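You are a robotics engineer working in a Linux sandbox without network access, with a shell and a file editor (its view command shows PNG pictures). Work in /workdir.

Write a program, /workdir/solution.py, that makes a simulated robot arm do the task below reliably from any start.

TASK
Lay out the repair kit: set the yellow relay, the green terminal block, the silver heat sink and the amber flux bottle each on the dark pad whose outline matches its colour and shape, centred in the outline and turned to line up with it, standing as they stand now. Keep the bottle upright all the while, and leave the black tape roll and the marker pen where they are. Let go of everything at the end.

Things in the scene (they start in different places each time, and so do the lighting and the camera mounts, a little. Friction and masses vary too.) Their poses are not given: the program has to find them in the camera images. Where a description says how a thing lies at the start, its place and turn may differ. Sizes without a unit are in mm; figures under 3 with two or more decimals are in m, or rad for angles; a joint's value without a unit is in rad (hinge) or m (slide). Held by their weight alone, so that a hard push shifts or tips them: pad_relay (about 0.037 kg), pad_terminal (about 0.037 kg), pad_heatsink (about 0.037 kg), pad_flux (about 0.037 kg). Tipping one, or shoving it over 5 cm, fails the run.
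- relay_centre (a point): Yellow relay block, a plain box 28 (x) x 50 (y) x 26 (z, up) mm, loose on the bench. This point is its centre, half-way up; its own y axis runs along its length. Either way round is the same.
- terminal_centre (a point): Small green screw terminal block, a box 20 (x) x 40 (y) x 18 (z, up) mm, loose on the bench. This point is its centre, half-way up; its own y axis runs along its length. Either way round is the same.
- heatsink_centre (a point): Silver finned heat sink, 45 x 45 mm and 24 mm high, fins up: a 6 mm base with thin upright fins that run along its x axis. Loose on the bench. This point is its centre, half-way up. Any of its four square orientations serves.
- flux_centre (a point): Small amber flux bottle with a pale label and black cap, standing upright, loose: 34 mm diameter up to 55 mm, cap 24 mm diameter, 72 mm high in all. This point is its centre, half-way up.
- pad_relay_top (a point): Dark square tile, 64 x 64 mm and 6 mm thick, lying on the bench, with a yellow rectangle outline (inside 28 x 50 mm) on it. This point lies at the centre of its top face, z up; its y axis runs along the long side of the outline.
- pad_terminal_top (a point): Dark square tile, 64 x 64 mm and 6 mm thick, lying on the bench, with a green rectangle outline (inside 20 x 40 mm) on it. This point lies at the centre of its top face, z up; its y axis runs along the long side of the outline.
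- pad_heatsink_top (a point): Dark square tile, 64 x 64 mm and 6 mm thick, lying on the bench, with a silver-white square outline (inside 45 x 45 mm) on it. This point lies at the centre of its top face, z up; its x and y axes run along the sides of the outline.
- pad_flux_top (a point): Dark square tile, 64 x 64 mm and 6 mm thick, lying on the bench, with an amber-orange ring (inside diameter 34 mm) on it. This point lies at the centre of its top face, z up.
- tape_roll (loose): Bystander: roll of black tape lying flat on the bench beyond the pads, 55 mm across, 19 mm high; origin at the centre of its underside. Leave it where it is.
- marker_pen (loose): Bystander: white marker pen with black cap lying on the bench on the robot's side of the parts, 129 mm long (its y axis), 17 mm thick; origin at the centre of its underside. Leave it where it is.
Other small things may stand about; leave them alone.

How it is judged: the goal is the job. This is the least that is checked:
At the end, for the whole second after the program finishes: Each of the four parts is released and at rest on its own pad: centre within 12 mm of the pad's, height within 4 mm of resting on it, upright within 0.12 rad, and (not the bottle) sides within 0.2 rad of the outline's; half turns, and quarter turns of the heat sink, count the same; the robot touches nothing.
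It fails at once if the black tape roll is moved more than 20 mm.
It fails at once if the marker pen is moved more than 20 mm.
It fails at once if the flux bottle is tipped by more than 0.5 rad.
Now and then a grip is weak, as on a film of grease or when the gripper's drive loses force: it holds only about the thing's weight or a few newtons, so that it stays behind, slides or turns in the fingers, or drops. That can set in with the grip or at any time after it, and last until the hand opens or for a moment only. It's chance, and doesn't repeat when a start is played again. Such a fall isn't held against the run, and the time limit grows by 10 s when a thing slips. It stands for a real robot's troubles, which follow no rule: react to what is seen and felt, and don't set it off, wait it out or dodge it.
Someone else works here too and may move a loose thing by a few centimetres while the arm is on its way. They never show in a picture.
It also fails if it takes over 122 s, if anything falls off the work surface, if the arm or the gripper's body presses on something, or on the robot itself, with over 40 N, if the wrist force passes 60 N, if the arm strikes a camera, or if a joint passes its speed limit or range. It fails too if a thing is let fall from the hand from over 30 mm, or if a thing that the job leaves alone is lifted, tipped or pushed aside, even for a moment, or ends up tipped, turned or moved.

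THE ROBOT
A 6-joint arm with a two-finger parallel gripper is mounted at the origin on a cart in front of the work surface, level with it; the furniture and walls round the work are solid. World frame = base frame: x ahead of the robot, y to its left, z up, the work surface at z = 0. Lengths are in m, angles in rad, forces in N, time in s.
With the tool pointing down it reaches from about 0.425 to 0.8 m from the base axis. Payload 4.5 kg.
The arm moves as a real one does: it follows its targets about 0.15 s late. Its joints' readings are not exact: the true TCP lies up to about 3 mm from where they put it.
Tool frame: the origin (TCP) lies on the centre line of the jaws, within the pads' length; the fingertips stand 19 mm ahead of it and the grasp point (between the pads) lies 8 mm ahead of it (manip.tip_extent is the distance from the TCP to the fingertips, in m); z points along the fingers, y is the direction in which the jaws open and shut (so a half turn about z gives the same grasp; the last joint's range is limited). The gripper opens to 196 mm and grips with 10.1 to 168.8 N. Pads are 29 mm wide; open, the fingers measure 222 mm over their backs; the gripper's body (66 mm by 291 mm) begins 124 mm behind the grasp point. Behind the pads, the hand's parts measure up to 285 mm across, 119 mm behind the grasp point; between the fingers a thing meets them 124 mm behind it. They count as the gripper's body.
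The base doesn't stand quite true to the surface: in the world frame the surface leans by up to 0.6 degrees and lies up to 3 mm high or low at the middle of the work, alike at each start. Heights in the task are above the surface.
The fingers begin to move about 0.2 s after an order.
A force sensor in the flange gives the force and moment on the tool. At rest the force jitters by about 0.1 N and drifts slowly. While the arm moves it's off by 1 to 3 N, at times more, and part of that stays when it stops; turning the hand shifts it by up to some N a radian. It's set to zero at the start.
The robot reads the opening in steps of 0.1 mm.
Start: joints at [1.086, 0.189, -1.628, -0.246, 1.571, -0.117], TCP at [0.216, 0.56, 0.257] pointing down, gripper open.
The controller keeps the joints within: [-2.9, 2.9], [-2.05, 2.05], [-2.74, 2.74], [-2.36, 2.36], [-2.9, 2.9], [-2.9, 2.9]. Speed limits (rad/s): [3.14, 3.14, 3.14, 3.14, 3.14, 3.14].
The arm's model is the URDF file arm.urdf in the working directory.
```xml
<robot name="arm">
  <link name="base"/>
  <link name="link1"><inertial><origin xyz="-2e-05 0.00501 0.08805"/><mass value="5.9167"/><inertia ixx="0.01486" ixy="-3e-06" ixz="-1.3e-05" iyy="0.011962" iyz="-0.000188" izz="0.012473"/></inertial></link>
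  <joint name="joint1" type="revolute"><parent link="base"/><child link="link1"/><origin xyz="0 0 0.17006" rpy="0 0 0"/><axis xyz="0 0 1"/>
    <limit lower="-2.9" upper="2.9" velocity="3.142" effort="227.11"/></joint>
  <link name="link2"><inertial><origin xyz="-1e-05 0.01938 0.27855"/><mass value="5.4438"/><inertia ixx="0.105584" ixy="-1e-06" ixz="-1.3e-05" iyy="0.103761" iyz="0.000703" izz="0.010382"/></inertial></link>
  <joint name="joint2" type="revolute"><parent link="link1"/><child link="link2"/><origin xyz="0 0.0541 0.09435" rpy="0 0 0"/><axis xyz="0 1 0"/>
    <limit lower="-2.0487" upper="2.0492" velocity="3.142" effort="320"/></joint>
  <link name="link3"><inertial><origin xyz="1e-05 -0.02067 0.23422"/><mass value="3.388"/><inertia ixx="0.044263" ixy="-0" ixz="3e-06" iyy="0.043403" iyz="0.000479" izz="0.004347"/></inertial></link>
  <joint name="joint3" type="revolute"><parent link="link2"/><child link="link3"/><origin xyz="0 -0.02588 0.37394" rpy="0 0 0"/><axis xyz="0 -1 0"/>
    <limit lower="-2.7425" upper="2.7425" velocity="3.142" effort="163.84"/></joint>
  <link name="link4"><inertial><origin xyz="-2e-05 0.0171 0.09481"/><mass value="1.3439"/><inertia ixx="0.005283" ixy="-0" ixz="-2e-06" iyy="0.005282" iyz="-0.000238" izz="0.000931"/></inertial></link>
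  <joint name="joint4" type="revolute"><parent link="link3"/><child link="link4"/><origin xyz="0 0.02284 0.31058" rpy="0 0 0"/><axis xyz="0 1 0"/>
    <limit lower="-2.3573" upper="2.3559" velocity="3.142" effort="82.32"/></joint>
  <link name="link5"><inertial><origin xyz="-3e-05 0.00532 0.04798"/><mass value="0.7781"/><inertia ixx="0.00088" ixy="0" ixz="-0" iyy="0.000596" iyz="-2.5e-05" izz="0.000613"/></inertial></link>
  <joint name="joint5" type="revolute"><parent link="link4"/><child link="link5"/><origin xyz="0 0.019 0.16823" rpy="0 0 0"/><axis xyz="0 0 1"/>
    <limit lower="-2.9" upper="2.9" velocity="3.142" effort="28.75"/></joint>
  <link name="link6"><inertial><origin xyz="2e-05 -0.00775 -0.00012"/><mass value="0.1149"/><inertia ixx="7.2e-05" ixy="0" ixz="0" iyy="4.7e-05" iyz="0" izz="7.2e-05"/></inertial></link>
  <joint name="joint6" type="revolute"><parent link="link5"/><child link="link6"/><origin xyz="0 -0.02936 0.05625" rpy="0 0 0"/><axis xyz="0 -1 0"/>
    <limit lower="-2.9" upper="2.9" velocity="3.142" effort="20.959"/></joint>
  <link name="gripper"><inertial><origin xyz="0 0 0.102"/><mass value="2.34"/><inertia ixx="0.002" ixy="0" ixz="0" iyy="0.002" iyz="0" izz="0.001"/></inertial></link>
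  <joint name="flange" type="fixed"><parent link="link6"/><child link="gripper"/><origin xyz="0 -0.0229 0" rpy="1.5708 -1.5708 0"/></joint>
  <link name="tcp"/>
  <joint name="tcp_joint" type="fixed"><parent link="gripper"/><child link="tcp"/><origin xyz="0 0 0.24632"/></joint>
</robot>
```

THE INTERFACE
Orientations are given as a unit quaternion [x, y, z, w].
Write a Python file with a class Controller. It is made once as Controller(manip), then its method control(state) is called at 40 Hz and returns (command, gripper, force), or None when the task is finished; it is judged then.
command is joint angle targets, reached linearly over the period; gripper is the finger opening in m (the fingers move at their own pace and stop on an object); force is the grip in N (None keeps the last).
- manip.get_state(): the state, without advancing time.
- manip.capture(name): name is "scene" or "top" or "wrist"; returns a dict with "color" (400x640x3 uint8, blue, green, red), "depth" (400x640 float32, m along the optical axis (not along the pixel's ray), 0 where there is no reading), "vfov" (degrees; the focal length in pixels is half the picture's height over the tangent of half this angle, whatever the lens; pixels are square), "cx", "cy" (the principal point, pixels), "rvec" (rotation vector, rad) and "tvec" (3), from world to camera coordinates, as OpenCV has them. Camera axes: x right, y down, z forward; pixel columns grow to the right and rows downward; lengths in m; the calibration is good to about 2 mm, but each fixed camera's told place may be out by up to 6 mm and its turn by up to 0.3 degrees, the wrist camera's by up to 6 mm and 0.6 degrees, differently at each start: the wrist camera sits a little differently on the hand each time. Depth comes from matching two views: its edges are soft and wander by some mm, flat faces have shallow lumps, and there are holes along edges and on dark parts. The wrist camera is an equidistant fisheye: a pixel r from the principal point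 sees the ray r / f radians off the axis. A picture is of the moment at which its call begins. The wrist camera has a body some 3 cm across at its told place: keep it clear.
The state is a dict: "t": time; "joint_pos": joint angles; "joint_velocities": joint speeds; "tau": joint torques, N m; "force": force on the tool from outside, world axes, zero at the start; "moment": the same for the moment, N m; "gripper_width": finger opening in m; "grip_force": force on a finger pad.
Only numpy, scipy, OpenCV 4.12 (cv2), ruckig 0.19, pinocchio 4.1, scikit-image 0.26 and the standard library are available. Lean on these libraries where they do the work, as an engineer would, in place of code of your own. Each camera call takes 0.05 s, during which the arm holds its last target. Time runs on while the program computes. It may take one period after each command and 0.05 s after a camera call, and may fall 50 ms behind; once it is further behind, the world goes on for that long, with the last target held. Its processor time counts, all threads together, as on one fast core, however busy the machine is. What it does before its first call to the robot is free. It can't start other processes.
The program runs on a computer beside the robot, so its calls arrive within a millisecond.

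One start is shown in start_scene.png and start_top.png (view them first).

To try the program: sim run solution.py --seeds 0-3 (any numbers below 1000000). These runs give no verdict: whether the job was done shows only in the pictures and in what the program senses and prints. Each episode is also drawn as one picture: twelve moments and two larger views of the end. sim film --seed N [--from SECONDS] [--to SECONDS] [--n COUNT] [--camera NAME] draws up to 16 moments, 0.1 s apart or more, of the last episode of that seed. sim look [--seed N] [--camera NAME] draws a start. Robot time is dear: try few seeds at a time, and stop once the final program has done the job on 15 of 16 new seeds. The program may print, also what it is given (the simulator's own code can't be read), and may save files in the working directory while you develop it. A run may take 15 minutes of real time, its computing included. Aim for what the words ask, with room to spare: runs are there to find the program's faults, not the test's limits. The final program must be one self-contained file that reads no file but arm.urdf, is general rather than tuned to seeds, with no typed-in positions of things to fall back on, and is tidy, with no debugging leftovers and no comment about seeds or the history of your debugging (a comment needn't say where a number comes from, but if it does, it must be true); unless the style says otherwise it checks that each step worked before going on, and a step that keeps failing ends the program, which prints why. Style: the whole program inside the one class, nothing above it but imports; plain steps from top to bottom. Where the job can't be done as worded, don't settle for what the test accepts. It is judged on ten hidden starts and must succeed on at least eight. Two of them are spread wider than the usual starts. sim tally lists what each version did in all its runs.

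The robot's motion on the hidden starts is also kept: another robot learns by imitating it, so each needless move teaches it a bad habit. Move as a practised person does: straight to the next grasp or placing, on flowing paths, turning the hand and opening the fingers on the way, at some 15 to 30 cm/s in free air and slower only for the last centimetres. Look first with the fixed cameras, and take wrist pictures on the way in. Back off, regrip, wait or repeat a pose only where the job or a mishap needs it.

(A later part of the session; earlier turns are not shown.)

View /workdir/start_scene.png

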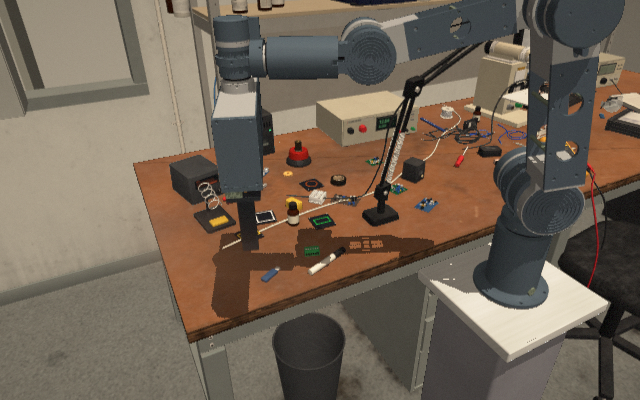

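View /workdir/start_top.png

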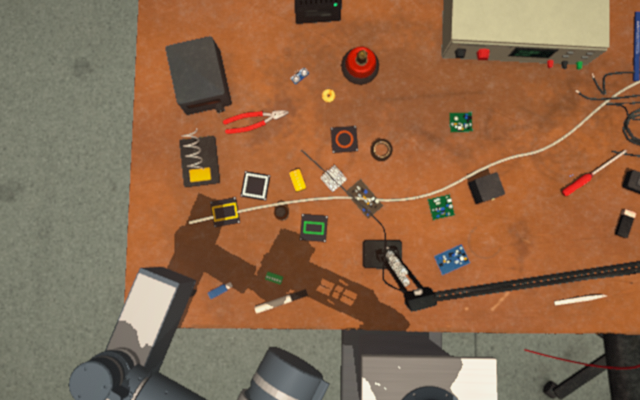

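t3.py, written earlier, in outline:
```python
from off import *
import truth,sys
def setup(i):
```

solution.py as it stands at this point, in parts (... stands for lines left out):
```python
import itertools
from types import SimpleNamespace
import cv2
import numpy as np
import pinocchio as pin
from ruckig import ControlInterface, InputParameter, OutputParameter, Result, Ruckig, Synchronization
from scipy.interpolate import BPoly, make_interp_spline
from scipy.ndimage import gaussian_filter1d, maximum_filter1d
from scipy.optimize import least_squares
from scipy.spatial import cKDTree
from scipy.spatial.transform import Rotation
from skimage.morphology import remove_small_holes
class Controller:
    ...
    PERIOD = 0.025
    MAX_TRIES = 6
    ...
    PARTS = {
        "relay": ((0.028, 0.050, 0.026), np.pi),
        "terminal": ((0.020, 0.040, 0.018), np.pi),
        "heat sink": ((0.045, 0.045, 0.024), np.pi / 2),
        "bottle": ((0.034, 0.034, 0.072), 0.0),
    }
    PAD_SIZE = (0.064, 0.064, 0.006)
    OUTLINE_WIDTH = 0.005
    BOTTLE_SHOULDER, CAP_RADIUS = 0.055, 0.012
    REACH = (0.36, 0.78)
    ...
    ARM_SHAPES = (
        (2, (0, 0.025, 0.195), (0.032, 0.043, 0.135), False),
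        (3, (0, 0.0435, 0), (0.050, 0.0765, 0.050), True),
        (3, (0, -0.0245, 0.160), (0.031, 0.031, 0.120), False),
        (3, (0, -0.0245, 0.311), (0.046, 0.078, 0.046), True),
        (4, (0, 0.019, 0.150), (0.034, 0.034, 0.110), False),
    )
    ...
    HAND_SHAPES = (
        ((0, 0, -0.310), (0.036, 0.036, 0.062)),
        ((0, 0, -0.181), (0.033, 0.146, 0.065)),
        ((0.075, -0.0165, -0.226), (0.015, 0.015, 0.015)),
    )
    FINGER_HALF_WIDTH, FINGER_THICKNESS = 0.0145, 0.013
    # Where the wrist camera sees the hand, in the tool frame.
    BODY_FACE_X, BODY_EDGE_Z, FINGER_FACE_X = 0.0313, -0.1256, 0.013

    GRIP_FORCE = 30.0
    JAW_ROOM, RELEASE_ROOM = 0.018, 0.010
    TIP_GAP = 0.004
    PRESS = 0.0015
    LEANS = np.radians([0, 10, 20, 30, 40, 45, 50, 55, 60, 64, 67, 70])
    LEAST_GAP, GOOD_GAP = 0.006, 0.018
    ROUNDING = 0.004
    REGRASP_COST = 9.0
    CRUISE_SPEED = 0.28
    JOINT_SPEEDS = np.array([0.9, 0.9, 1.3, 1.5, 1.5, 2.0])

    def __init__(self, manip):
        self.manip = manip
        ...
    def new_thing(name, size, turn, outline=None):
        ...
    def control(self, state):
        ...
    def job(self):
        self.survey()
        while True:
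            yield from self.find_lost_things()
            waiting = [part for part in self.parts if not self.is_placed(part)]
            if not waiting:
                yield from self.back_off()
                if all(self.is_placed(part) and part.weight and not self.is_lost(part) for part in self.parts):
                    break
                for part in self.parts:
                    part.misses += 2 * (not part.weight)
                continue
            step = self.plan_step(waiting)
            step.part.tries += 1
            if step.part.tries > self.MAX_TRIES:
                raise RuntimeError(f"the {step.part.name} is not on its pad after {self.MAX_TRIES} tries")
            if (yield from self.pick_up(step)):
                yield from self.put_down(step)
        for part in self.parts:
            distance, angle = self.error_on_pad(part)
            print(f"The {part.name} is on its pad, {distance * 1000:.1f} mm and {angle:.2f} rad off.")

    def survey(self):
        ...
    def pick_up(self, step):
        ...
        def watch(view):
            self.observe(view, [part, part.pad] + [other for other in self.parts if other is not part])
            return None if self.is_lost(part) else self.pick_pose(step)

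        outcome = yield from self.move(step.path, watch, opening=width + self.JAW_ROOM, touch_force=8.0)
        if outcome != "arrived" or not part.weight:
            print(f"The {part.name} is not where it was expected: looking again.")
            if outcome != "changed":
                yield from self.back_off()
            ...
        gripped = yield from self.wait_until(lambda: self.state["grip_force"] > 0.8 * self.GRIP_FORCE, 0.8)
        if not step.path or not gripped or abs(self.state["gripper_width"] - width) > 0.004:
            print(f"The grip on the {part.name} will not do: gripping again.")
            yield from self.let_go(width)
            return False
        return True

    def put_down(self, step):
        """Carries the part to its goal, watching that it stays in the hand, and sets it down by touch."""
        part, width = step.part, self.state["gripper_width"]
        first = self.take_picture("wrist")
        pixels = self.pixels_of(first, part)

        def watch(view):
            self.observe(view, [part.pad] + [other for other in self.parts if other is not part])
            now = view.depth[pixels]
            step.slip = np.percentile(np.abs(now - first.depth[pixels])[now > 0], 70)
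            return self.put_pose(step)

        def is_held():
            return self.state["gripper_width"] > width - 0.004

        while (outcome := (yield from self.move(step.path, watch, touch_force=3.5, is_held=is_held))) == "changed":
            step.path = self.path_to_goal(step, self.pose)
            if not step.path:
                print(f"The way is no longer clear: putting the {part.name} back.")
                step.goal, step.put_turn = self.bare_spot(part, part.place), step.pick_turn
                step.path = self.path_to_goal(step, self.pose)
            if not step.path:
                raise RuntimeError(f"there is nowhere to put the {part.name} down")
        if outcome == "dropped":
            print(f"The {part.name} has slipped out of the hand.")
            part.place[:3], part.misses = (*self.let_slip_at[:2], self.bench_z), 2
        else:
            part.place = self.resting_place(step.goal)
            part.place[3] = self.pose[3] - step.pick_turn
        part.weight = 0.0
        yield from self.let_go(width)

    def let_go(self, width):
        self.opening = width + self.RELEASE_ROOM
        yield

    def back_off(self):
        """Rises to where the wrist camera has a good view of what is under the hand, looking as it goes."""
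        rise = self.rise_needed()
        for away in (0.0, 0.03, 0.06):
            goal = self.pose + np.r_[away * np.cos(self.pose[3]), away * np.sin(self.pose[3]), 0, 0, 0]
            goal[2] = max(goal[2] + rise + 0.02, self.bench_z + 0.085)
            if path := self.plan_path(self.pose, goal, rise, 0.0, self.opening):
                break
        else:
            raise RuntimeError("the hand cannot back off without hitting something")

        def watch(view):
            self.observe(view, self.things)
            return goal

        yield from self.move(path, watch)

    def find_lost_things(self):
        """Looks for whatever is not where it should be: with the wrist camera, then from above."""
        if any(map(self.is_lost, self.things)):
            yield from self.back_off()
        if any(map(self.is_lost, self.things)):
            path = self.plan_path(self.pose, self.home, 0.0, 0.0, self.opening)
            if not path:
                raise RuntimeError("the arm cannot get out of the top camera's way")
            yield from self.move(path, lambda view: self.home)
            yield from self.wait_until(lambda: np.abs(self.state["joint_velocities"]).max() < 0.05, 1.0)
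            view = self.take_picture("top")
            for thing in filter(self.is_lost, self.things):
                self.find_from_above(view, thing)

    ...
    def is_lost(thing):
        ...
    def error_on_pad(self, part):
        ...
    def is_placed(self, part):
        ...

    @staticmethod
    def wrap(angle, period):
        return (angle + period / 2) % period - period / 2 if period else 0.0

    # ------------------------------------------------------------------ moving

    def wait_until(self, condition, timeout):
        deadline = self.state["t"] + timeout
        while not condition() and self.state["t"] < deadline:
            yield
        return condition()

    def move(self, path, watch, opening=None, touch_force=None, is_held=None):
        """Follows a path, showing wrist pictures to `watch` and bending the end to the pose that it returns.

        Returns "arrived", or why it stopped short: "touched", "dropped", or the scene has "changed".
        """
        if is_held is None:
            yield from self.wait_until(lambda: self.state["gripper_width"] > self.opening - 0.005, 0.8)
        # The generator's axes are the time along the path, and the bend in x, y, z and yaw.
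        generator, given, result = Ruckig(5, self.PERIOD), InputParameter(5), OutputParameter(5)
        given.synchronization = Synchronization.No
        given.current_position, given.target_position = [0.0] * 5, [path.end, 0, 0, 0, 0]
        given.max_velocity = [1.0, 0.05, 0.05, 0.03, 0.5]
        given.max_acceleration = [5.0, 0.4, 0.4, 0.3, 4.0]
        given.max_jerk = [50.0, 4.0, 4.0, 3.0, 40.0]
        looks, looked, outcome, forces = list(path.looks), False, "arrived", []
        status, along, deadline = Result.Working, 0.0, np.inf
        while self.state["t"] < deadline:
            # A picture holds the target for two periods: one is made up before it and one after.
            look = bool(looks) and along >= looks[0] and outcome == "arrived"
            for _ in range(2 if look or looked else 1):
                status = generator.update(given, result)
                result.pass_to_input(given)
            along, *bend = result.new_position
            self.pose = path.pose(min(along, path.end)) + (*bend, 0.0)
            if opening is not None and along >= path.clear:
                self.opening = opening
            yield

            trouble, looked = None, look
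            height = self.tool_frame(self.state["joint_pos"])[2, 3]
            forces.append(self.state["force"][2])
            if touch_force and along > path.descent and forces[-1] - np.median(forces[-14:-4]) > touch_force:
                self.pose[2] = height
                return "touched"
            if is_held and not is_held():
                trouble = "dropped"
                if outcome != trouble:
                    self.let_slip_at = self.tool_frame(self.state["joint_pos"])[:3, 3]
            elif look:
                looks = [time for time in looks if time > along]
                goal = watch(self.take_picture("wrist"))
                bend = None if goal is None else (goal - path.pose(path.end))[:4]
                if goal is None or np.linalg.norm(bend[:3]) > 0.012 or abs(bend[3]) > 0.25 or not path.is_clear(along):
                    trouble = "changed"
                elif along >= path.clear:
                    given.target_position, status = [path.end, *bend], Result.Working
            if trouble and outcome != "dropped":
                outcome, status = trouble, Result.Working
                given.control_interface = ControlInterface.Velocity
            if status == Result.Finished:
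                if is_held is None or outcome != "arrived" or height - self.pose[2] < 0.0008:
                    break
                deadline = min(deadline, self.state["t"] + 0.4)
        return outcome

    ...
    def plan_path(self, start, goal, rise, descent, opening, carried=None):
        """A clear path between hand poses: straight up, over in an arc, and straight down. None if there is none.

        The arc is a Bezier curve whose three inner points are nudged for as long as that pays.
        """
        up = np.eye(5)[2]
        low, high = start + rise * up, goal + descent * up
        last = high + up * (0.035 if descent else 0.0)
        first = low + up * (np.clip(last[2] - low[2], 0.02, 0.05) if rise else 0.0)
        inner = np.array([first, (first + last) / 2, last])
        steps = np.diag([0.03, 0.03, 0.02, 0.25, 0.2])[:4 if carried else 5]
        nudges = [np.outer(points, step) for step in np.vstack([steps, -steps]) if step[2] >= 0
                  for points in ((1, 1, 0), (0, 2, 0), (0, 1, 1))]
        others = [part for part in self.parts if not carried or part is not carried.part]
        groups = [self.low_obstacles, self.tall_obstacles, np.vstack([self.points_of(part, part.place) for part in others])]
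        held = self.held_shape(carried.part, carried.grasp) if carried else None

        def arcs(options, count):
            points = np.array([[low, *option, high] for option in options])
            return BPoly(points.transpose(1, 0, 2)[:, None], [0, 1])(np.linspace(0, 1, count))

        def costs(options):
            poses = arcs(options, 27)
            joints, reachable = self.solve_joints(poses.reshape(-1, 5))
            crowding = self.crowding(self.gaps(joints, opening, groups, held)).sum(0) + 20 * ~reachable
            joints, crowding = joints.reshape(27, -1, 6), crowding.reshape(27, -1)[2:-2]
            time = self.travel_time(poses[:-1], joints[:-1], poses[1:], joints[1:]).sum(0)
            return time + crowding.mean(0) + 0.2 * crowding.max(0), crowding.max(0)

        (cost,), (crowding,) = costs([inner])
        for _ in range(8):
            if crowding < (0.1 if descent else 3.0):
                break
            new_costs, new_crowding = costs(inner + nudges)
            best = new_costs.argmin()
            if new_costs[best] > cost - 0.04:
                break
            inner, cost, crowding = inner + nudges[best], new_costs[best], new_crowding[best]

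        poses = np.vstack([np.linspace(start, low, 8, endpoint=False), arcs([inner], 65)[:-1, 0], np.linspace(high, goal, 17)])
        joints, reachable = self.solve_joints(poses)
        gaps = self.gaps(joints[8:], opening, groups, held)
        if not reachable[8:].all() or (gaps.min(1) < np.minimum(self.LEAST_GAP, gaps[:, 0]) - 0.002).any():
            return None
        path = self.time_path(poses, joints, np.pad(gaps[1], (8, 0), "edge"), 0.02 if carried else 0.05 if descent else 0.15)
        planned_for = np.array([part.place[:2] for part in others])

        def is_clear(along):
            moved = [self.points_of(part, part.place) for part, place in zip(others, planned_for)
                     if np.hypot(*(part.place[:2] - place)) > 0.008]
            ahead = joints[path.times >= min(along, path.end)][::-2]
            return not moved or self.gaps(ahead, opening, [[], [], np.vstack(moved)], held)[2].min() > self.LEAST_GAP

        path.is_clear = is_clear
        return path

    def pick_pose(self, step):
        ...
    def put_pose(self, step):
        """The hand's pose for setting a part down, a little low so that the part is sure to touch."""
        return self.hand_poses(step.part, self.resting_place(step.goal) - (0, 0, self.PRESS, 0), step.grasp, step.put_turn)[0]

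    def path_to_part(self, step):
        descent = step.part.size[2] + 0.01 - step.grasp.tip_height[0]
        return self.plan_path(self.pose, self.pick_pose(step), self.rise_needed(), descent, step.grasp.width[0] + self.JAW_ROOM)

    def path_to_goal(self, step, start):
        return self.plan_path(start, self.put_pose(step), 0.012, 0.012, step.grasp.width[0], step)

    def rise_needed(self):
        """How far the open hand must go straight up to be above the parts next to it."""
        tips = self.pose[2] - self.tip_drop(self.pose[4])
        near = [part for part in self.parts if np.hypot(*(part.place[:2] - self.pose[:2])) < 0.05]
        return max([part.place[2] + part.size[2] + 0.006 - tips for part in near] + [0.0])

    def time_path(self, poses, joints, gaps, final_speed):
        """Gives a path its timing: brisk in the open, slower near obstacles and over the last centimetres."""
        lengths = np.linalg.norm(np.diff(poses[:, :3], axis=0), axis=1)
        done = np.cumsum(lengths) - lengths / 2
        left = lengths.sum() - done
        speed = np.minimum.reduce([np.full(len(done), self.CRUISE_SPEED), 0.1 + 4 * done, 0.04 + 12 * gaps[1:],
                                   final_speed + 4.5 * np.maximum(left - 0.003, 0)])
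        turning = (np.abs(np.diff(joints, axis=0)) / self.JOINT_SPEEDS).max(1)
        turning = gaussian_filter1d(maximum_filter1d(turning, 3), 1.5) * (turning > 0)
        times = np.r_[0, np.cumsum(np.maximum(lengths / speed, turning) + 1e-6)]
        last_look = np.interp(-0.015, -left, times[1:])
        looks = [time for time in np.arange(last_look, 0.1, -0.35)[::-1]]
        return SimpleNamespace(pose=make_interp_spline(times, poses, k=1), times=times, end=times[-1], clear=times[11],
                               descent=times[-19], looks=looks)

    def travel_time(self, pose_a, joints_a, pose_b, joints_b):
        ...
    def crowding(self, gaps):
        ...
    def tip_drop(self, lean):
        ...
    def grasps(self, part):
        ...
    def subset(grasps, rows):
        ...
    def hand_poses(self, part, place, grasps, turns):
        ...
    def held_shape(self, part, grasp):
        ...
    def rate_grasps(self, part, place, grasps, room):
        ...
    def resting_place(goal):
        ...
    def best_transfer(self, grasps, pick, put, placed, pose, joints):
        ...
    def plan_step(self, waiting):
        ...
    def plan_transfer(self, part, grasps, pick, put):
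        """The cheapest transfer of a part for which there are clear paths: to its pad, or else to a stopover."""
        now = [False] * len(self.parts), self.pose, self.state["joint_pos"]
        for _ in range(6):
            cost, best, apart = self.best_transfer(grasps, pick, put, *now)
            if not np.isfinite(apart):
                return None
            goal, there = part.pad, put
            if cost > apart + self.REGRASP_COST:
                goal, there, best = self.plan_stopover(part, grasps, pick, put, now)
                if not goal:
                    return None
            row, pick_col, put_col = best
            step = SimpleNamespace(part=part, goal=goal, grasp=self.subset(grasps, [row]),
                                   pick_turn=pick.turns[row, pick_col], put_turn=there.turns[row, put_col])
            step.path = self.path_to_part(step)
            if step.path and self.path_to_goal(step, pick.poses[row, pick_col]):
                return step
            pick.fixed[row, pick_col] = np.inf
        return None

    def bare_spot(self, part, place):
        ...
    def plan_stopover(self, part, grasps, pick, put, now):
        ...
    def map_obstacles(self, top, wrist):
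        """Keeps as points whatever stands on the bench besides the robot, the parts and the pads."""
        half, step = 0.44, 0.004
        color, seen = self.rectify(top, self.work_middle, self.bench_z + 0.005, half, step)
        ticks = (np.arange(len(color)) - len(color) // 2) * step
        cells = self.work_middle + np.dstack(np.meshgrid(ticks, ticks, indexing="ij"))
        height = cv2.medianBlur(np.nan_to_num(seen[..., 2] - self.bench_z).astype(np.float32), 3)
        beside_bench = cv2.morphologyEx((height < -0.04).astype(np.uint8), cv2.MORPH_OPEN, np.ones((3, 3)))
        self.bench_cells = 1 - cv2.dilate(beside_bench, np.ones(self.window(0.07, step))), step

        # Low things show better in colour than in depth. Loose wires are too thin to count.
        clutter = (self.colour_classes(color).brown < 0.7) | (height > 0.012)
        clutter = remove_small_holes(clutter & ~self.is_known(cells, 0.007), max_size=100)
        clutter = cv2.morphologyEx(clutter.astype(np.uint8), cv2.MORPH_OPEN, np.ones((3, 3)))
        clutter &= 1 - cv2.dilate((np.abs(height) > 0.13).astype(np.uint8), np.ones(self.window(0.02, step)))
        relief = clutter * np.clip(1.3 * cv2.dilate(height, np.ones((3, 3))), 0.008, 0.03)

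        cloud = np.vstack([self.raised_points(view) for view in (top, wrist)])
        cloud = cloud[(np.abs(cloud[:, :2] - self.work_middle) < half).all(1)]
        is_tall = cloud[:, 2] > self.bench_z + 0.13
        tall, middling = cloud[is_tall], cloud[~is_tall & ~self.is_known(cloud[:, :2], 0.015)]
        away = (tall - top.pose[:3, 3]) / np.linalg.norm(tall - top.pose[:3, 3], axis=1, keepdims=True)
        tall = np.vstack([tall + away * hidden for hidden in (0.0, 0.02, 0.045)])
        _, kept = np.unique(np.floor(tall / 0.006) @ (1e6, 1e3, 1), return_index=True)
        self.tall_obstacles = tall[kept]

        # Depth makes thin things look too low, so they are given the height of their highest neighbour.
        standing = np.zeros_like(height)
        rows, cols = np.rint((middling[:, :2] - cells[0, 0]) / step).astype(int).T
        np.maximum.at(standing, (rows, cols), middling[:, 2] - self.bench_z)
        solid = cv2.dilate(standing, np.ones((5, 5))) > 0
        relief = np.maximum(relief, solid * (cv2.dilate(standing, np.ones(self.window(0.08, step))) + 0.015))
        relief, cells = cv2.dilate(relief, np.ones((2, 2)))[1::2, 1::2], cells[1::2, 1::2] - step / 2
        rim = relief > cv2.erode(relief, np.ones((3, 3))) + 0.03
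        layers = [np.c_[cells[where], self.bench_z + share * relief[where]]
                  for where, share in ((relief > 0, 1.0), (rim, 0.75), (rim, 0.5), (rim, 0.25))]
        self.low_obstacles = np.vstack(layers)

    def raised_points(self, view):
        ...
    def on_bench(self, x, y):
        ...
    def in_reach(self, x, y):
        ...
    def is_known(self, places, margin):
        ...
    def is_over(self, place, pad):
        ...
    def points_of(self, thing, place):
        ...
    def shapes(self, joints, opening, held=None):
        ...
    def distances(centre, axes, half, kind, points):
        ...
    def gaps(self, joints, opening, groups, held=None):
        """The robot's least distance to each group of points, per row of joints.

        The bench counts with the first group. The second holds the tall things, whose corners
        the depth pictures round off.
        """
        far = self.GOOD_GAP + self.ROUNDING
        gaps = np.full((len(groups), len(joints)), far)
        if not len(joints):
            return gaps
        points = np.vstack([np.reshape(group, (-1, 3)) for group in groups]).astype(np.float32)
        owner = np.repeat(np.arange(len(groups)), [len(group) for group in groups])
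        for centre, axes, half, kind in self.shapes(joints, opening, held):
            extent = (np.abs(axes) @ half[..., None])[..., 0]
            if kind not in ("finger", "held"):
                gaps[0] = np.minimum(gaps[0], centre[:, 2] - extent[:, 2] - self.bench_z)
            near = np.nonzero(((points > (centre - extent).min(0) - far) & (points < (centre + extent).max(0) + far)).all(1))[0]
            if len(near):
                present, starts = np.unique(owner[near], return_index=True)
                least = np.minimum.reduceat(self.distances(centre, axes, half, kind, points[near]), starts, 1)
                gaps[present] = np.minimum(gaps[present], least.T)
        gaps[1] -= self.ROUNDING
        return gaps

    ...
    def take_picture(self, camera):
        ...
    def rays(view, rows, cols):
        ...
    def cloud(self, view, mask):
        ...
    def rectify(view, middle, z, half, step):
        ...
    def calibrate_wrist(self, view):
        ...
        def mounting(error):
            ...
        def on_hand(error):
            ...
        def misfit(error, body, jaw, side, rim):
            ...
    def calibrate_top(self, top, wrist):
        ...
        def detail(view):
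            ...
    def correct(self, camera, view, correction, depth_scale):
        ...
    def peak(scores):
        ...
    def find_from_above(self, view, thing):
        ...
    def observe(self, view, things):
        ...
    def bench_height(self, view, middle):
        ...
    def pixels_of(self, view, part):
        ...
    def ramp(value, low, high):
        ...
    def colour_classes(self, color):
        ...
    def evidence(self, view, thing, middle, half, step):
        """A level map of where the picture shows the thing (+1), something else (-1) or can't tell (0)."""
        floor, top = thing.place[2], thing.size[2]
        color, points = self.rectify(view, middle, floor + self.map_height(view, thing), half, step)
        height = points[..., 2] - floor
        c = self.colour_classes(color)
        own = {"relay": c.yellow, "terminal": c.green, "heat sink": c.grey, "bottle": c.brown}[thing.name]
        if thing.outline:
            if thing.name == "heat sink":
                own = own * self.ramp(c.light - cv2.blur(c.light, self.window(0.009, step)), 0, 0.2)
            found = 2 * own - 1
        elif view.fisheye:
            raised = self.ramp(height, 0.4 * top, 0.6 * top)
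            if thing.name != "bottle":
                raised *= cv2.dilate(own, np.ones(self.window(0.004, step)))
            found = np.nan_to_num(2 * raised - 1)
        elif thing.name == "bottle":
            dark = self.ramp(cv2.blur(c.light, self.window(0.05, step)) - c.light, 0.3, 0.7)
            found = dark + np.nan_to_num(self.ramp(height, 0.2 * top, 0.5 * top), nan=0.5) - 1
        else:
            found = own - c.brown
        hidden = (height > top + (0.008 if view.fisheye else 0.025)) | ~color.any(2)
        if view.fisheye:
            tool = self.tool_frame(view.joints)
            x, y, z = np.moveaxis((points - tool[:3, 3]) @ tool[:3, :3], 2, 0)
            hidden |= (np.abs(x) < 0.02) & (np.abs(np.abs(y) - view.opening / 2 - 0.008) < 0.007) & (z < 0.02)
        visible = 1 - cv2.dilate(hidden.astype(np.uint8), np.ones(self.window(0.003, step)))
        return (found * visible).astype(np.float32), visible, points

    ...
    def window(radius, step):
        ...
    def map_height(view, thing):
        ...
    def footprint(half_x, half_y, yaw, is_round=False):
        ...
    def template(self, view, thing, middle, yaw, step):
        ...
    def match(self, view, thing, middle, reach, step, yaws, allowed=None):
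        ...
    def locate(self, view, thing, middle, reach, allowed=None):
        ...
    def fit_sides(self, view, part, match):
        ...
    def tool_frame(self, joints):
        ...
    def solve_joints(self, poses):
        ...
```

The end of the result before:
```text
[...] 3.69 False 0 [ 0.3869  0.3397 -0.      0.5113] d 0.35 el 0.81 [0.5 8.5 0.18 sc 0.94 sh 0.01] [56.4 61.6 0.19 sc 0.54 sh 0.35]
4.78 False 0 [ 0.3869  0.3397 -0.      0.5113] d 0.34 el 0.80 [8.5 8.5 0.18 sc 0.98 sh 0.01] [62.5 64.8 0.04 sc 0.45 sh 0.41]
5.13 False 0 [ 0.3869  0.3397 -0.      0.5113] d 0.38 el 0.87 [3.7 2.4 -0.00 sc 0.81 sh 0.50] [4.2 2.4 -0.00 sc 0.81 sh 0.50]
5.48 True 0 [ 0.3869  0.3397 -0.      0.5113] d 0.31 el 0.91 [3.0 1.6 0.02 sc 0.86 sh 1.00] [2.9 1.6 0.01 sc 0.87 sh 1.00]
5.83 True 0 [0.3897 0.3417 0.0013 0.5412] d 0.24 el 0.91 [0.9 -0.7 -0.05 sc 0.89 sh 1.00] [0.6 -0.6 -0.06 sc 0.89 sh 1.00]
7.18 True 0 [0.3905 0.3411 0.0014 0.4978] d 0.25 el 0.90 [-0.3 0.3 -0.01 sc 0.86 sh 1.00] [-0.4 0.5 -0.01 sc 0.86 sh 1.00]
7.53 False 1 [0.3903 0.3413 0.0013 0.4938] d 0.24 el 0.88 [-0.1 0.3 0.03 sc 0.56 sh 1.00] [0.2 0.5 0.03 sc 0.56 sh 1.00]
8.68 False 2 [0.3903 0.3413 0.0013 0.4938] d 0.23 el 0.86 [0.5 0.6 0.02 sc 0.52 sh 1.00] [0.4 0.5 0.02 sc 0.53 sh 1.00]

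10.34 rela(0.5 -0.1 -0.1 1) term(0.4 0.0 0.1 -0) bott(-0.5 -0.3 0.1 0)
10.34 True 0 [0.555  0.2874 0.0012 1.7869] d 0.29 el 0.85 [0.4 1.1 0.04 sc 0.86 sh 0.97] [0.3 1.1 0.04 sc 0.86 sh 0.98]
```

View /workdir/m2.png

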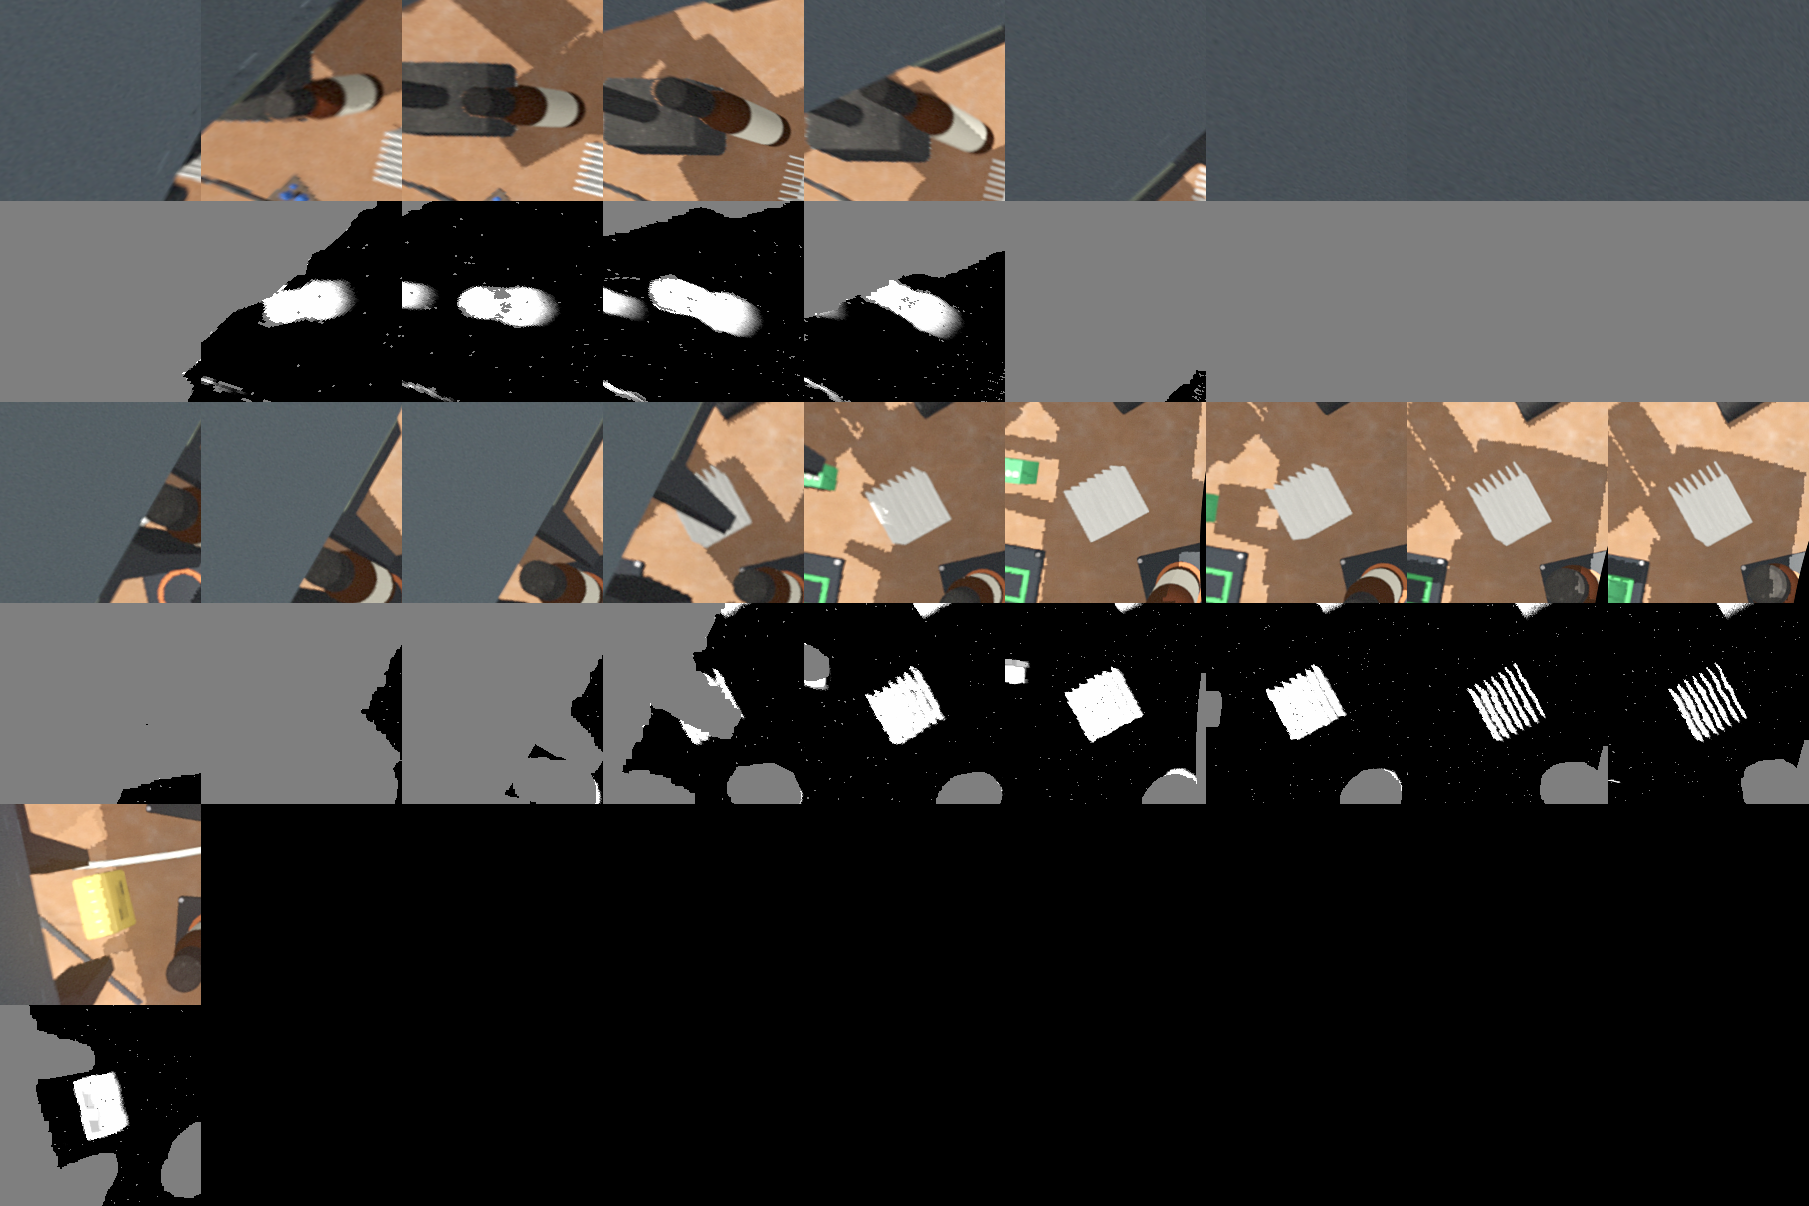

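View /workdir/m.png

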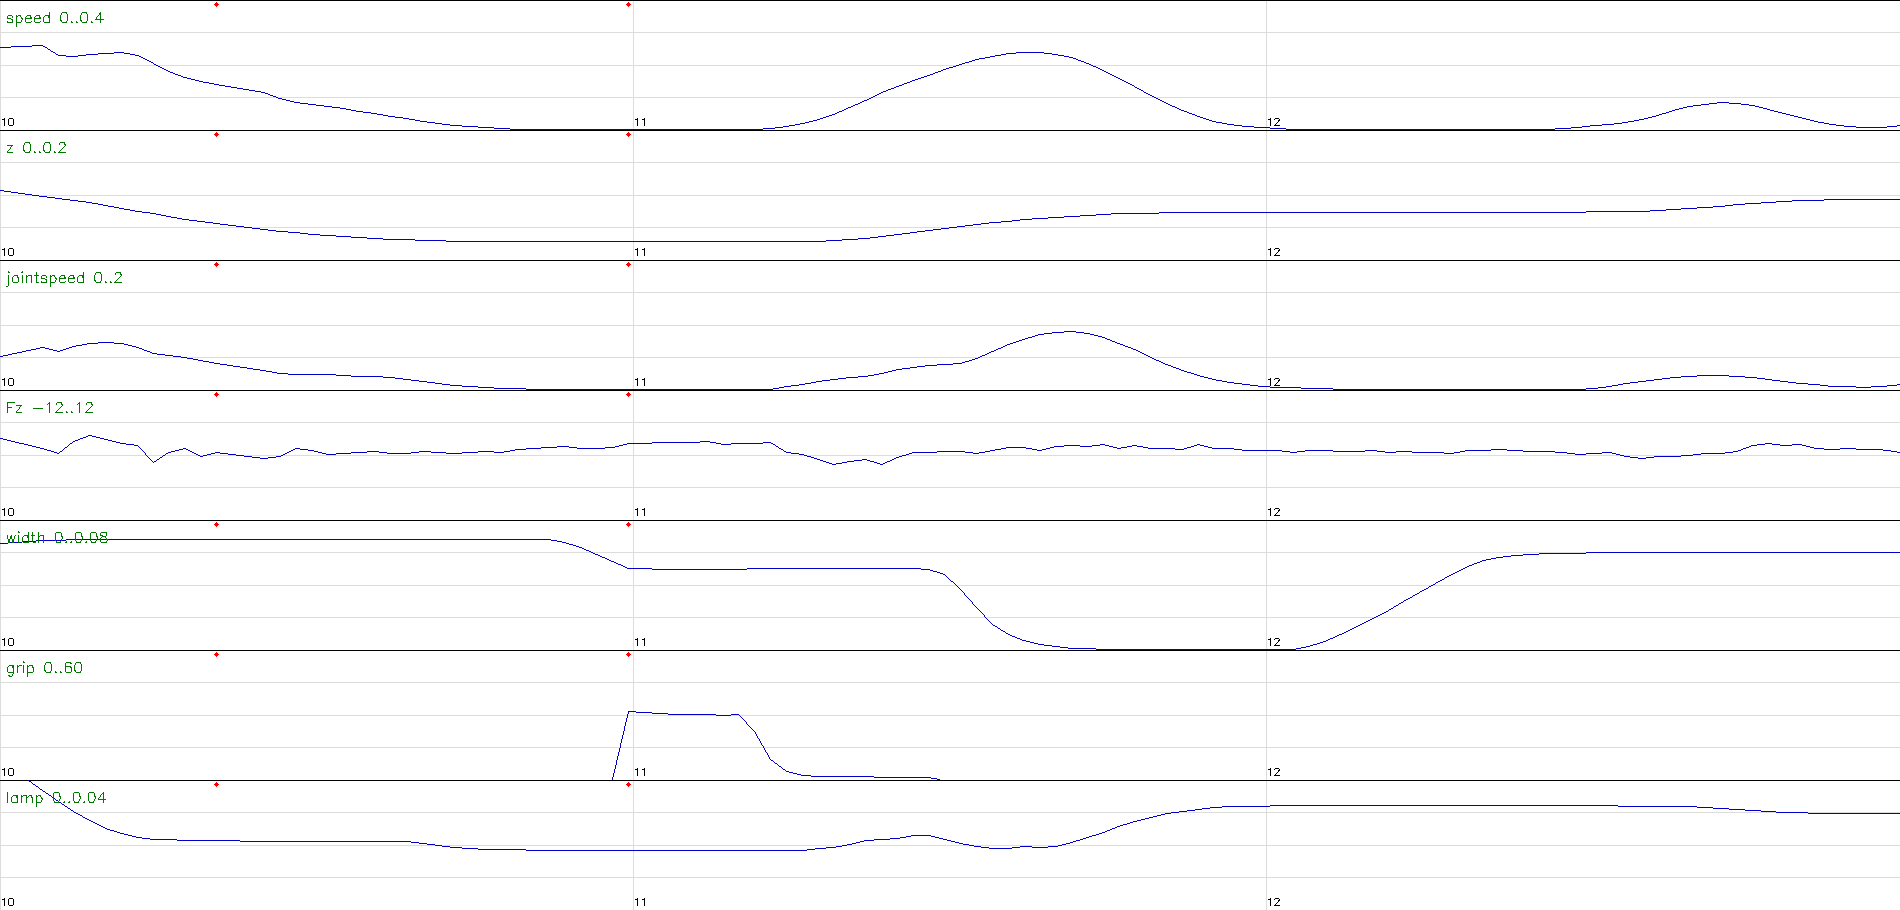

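```bash
cd /workdir; export OMP_NUM_THREADS=1 OPENBLAS_NUM_THREADS=1; python3 - <<'E'
s=open('solution.py').read()
s=s.replace('''                raised *= cv2.dilate(own, np.ones(self.window(0.004, step)))
''','''                raised *= cv2.dilate(own, np.ones(self.window(0.004, step)))
            if thing.name == "heat sink":
                raised = cv2.morphologyEx(np.nan_to_num(raised), cv2.MORPH_CLOSE, np.ones(self.window(0.003, step)))
''')
a=s.index("    def put_down(self");b=s.index("    def let_go")
s=s[:a]+'''    def put_down(self, step):
        """Carries the part to its goal, watching that it stays in the hand, and sets it down by touch."""
        part, width, origin = step.part, self.state["gripper_width"], self.bare_spot(step.part, step.part.place)
        first = self.take_picture("wrist")
        pixels, start = self.pixels_of(first, part), self.tcp()

        def watch(view):
            self.observe(view, [part.pad] + [other for other in self.parts if other is not part])
            shifts = np.abs(view.depth[pixels] - first.depth[pixels])[view.depth[pixels] > 0]
            slid = min(np.percentile(shifts, 70), 0.02) if len(shifts) else 0.0
            if slid > step.sag + 0.003:
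                print(f"The {part.name} has slid in the fingers.")
                step.sag = slid + 0.004
                return None
            return self.put_pose(step)

        def feel():
            if self.state["gripper_width"] < width - 0.004:
                return "dropped"
            part.place[:2] = self.tcp()[:2]
            is_weak = self.state["grip_force"] < 0.4 * self.GRIP_FORCE
            if is_weak and step.goal is not origin and np.linalg.norm(self.tcp() - start) < 0.01:
                return "weak"
            return None

        while (outcome := (yield from self.move(step.path, watch, feel, touch_force=3.5))) in ("changed", "weak"):
            step.path = self.path_to_goal(step, self.pose, 0.0) if outcome == "changed" else None
            if not step.path:
                print(f"Putting the {part.name} back: " + ("the grip is weak." if outcome == "weak" else "no way through."))
                step.goal, step.put_turn = origin, step.pick_turn
                step.path = self.path_to_goal(step, self.pose, 0.0)
            if not step.path:
                raise RuntimeError(f"there is nowhere to put the {part.name} down")
        if outcome == "dropped":
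            print(f"The {part.name} has slipped out of the hand.")
            part.misses = 2
        else:
            part.place = self.resting_place(step.goal)
        part.place[3], part.weight = self.pose[3] - step.pick_turn, 0.0
        yield from self.let_go(width)

'''+s[b:]
a=s.index("    def back_off");b=s.index("        if any(map(self.is_lost, self.things)):\n            path")
s=s[:a]+'''    def look_over(self, place):
        """Takes the hand to where the wrist camera has a good view of a place, looking as it goes."""
        rise, facing = self.rise_needed(), np.array([np.cos(self.pose[3]), np.sin(self.pose[3])])
        for extra, away in itertools.product((0.0, 0.04), (0.0, 0.03, 0.06)):
            height = max(self.pose[2] + rise + 0.01, self.bench_z + 0.09) + extra
            goal = np.r_[place[:2] + away * facing, height, self.pose[3:]]
            if path := self.plan_path(self.pose, goal, rise, 0.0, self.opening):
                break
        else:
            return

        def watch(view):
            self.observe(view, self.things)
            return goal

        path.looks = []
        yield from self.move(path, watch)
        yield from self.wait_until(lambda: abs(self.tcp()[2] - goal[2]) < 0.005, 0.3)
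        watch(self.take_picture("wrist"))

    def find_lost_things(self):
        """Looks for whatever is not where it should be: with the wrist camera, then from above."""
        for thing in filter(self.is_lost, self.things):
            yield from self.look_over(thing.place)
'''+s[b:]
s=s.replace("                yield from self.back_off()\n                if all(","                yield from self.look_over(self.pose)\n                if all(").replace("                yield from self.back_off()\n            return False","                yield from self.look_over(part.place)\n            return False")
s=s.replace("def move(self, path, watch, opening=None, touch_force=None, is_held=None):","def move(self, path, watch, feel=None, opening=None, touch_force=None):")
s=s.replace('''        if is_held is None:
            yield from''','''        if self.opening:
            yield from''')
a=s.index("            trouble, looked = None, look");b=s.index("            elif look:")
s=s[:a]+'''            looked, height = look, self.tcp()[2]
            forces.append(self.state["force"][2])
            if touch_force and along > path.descent and forces[-1] - np.median(forces[-14:][:10]) > touch_force:
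                self.pose[2] = height
                return "touched"
            trouble = feel() if feel else None
'''+s[b:].replace("            elif look:","            if look and not trouble:",1)
s=s.replace("if is_held is None or outcome","if not feel or outcome").replace('''if trouble and outcome != "dropped":
                outcome, status = trouble, Result.Working
''','''if trouble and outcome not in (trouble, "dropped"):
                outcome, status = trouble, Result.Working
''')
s=s.replace('''    def wait_until(''','''    def tcp(self):
        return self.tool_frame(self.state["joint_pos"])[:3, 3]

    def wait_until(''')
s=s.replace('''    def path_to_goal(self, step, start):
        return self.plan_path(start, self.put_pose(step), 0.012, 0.012, step.grasp.width[0], step)''','''    def path_to_goal(self, step, start, rise=0.012):
        goal = self.put_pose(step)
        descent = 0.012 + step.sag
        if np.hypot(*(goal - start)[:2]) < 0.01 and not rise:
            descent = min(descent, max(start[2] - goal[2], 0.002))
        return self.plan_path(start, goal, rise, descent, step.grasp.width[0], step)''')
s=s.replace("last = high + up * (0.035 if descent else 0.0)","last = high + up * (min(0.035, np.hypot(*(goal - start)[:2]) + rise) if descent else 0.0)")
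s=s.replace('np.pad(gaps[1], (8, 0), "edge"), 0.02 if carried else 0.05 if descent else 0.15)','np.pad(gaps[1], (8, 0), "edge"),\n                              0.02 if carried else 0.05 if descent else 0.15, 0.003 + (carried.sag if carried else 0.0))')
s=s.replace("def time_path(self, poses, joints, gaps, final_speed):","def time_path(self, poses, joints, gaps, final_speed, final_length):").replace("left - 0.003, 0)","left - final_length, 0)")
s=s.replace("grasp=self.subset(grasps, [row]),\n","grasp=self.subset(grasps, [row]), sag=0.0,\n")
s=s.replace('''        gaps[1] -= self.ROUNDING
        return gaps''','''        gaps[0] = np.minimum(gaps[0] + self.PADDING, above_bench)
        gaps[1] -= self.ROUNDING
        return gaps''').replace("gaps[0] = np.minimum(gaps[0], centre[:, 2] - extent[:, 2] - self.bench_z)","above_bench = np.minimum(above_bench, centre[:, 2] - extent[:, 2] - self.bench_z)").replace("        for centre, axes, half, kind in self.shapes(joints, opening, held):","        above_bench = far\n        for centre, axes, half, kind in self.shapes(joints, opening, held):").replace("    ROUNDING = 0.004","    PADDING, ROUNDING = 0.003, 0.004")
s=s.replace("np.clip(1.3 * cv2.dilate(height, np.ones((3, 3))), 0.008, 0.03)","np.clip(1.3 * height, 0.006, 0.03)")
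s=s.replace("[0, 10, 20, 30, 40, 45, 50, 55, 60, 64, 67, 70]","[0, 10, 15, 20, 25, 30, 35, 40, 45, 50, 55, 60, 64, 67, 70]")
open('solution.py','w').write(s)
E
sed -i "s/'slip'/'sag'/" mkdev.py
python3 t3.py | grep -e FAIL -e shift -e Err -e '\*'; cat > t5.py <<'E'
from t3 import *
PL=[]
for i in range(32):
    c=setup(i);PL.append([t.place.copy() for t in c.things])
PL=np.array(PL);pickle.dump(PL,open('data/PL.pkl','wb'))
def pol(P): return np.hypot(P[...,0],P[...,1]),np.arctan2(P[...,1],P[...,0])
for k,n in((slice(0,4),'pads'),(slice(4,8),'parts')):
    r,a=pol(PL[:,k]);print(n,r.min(),r.max(),a.min(),a.max())
print(np.degrees((PL[:,:2,3]+np.pi/2)%np.pi-np.pi/2).round().ravel())
Q=np.vstack([np.c_[PL[:,:4,:3].reshape(-1,3),np.zeros(128)],np.c_[PL[:,4:,:3].reshape(-1,3),np.ones(128)]])
cv2.imwrite('m.png',cv2.erode(plot(Q,1,0,(0,.7),(.2,.8),'',1200,.1),np.ones((3,3))))
c=setup(0)
for t in c.things: t.place[:2]=(2,2)
c.low_obstacles=c.low_obstacles[np.hypot(c.low_obstacles[:,0]-.67,c.low_obstacles[:,1]-.11)>.05]
for p in (c.parts[0],c.parts[3]):
  g=c.grasps(p)
  for yaw in ((-15,0,15) if p.turn else (0,)):
    print(p.name,yaw,'  y=',np.arange(.18,.03,-.02))
    for x in np.arange(.76,.55,-.04):
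      row=[]
      for y in np.arange(.18,.03,-.02):
        r=c.rate_grasps(p,np.array([x,y,.006,np.radians(yaw)]),g,.01);t=(r.fixed+g.cost[:,None]).min(1)
        row.append('%2d/%.1f'%(np.degrees(g.lean[t.argmin()]),t.min()) if np.isfinite(t.min()) else '  --  ')
      print('%.2f'%x,*row)
E
python3 t5.py
```

View /workdir/m.png

```text
6 20s heat L40 w45 y43>100 1.7+2.2s c13 [164] | bott L14 w34 y90>135 1.6+1.5s c13 [126] | rela L29 w28 y123>86 1.3+1.5s c15 [67] | term* L35 w20 y128>113 1.2+1.2s c16 [185] | term L14 w20 y113>85 0.8+1.3s c20 [47]
9 22s rela L10 w28 y95>97 1.8+1.4s c24 [146] | heat* L14 w45 y62>77 1.3+0.8s c17 [202] | heat L55o w45 y77>77 1.5+1.7s c13 [147] | bott L45 w34 y45>90 1.8+1.7s c13 [145] | term L20 w20 y123>102 2.1+1.8s c18 [103]
17 21s term L35 w20 y151>93 1.7+2.0s c13 [197] | bott L29 w34 y75>105 1.2+1.3s c14 [204] | rela* L40 w50 y96>24 1.5+1.3s c12 [274] | heat L25 w45 y22>3 1.1+1.3s c12 [76] | rela L64 w28 y114>85 1.8+1.9s c17 [139]
18 23s heat L29 w45 y107>96 2.1+1.7s c22 [188] | bott L29 w34 y74>120 1.4+1.6s c16 [122] | rela L10 w28 y162>77 1.4+1.6s c30 [59] | term* L0 w20 y-1>-58 1.2+1.1s c58 [146] | term L64 w20 y121>92 2.2+2.5s c14 [158]
30 21s term L0 w20 y32>79 1.7+1.2s c16 [178] | heat L20 w45 y90>94 1.5+1.3s c25 [198] | rela* L29 w28 y34>93 1.3+1.1s c33 [250] | rela L64o w28 y93>93 1.3+2.1s c10 [246] | bott L40 w34 y74>89 1.9+1.5s c9 [151]
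shift [-0.0004 -0.0018] truth [-0.8324  1.4122  2.304   5.3812  8.3247  8.8553  8.9473  9.1176  9.3676  9.3676] truth-perceived -1.3903591076889215 [-6.8315 -6.0067 -5.8811 -5.3494 -5.2107 -4.7357 -4.5597 -4.4006]
pads 0.5081089919075448 0.7172625646139088 0.18453967278779107 0.9020113245927246
parts 0.42210253894565075 0.6967144545471937 0.43340047863550074 0.898645629588488
[ 12.   4.  12.  -3. -13. -13.   2. -10. -13. -10. -10. -10.  -3.  -5.   1.  -2.   8.  -4.   8.  12. -10.   9. -13. -12.  -9. -11.  13.  -2.  10.  10. -10.
  10.  -5.   9.  -4.   3. -13.   3. -13.   1.   1.  14. -13. -11.   4.   9. -11.  -7.   0. -12.  -4.   8.   6. -10.  -5.  -8. -13.  13.  -5.  -3.   4. -11.
  -1. -10.]
relay -15   y= [0.18 0.16 0.14 0.12 0.1  0.08 0.06 0.04]
0.76   --     --     --     --     --     --     --     --  
0.72   --     --     --     --     --     --     --     --  
0.68   --     --     --     --     --     --     --     --  
0.64 55/1.0 55/1.9 59/4.7   --     --     --     --     --  
0.60 55/1.0 59/1.2 64/1.1 67/1.7 70/3.3   --     --     --  
0.56 55/2.8   --     --   70/3.4 70/1.6 70/4.0   --     --  
relay 0   y= [0.18 0.16 0.14 0.12 0.1  0.08 0.06 0.04]
0.76 50/3.5 55/3.9   --     --     --     --     --     --  
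0.72 55/1.0 59/1.1 64/1.5 67/2.7   --     --     --     --  
0.68 59/1.0 59/1.0 64/1.1 70/1.3 70/5.1   --     --     --  
0.64 59/1.0 64/1.1 67/1.2 70/1.2 70/4.1   --     --     --  
0.60 50/1.0 59/1.3 67/1.2 70/2.0 70/4.4   --     --     --  
0.56 29/4.1   --   59/3.8 67/2.4 70/2.0 70/4.6   --     --  
relay 15   y= [0.18 0.16 0.14 0.12 0.1  0.08 0.06 0.04]
0.76 59/1.4 67/1.4 70/1.3 70/4.1   --     --     --     --  
0.72 64/1.1 67/1.3 70/2.2   --     --     --     --     --  
0.68 59/1.0 67/1.2 70/1.6 70/3.7   --     --     --     --  
0.64 55/1.0 59/1.0 64/1.1 70/1.5 70/3.5   --     --     --  
0.60 50/1.0 55/1.0 59/1.0 64/1.1 70/1.4 70/3.2   --     --  
0.56 29/1.1 29/2.8 59/3.1 64/1.5 70/1.3 70/4.1   --     --  
bottle 0   y= [0.18 0.16 0.14 0.12 0.1  0.08 0.06 0.04]
0.76 64/1.9 70/2.0 70/3.4   --     --     --     --     --  
0.72 55/1.0 59/1.1 64/1.5 67/2.9   --     --     --     --  
0.68 55/1.0 64/1.1 64/1.1 70/1.2 25/1.9 29/3.3   --     --  
0.64 20/0.4 20/0.5 20/0.5 25/0.8 29/1.1 29/1.1 35/1.5 40/3.0
0.60 20/0.4 20/0.4 25/0.4 25/0.5 29/0.6 35/1.1 40/1.2 40/1.3
0.56 25/0.4 25/0.4 25/0.5 29/0.5 29/0.6 35/0.7 40/1.2 45/1.6
```

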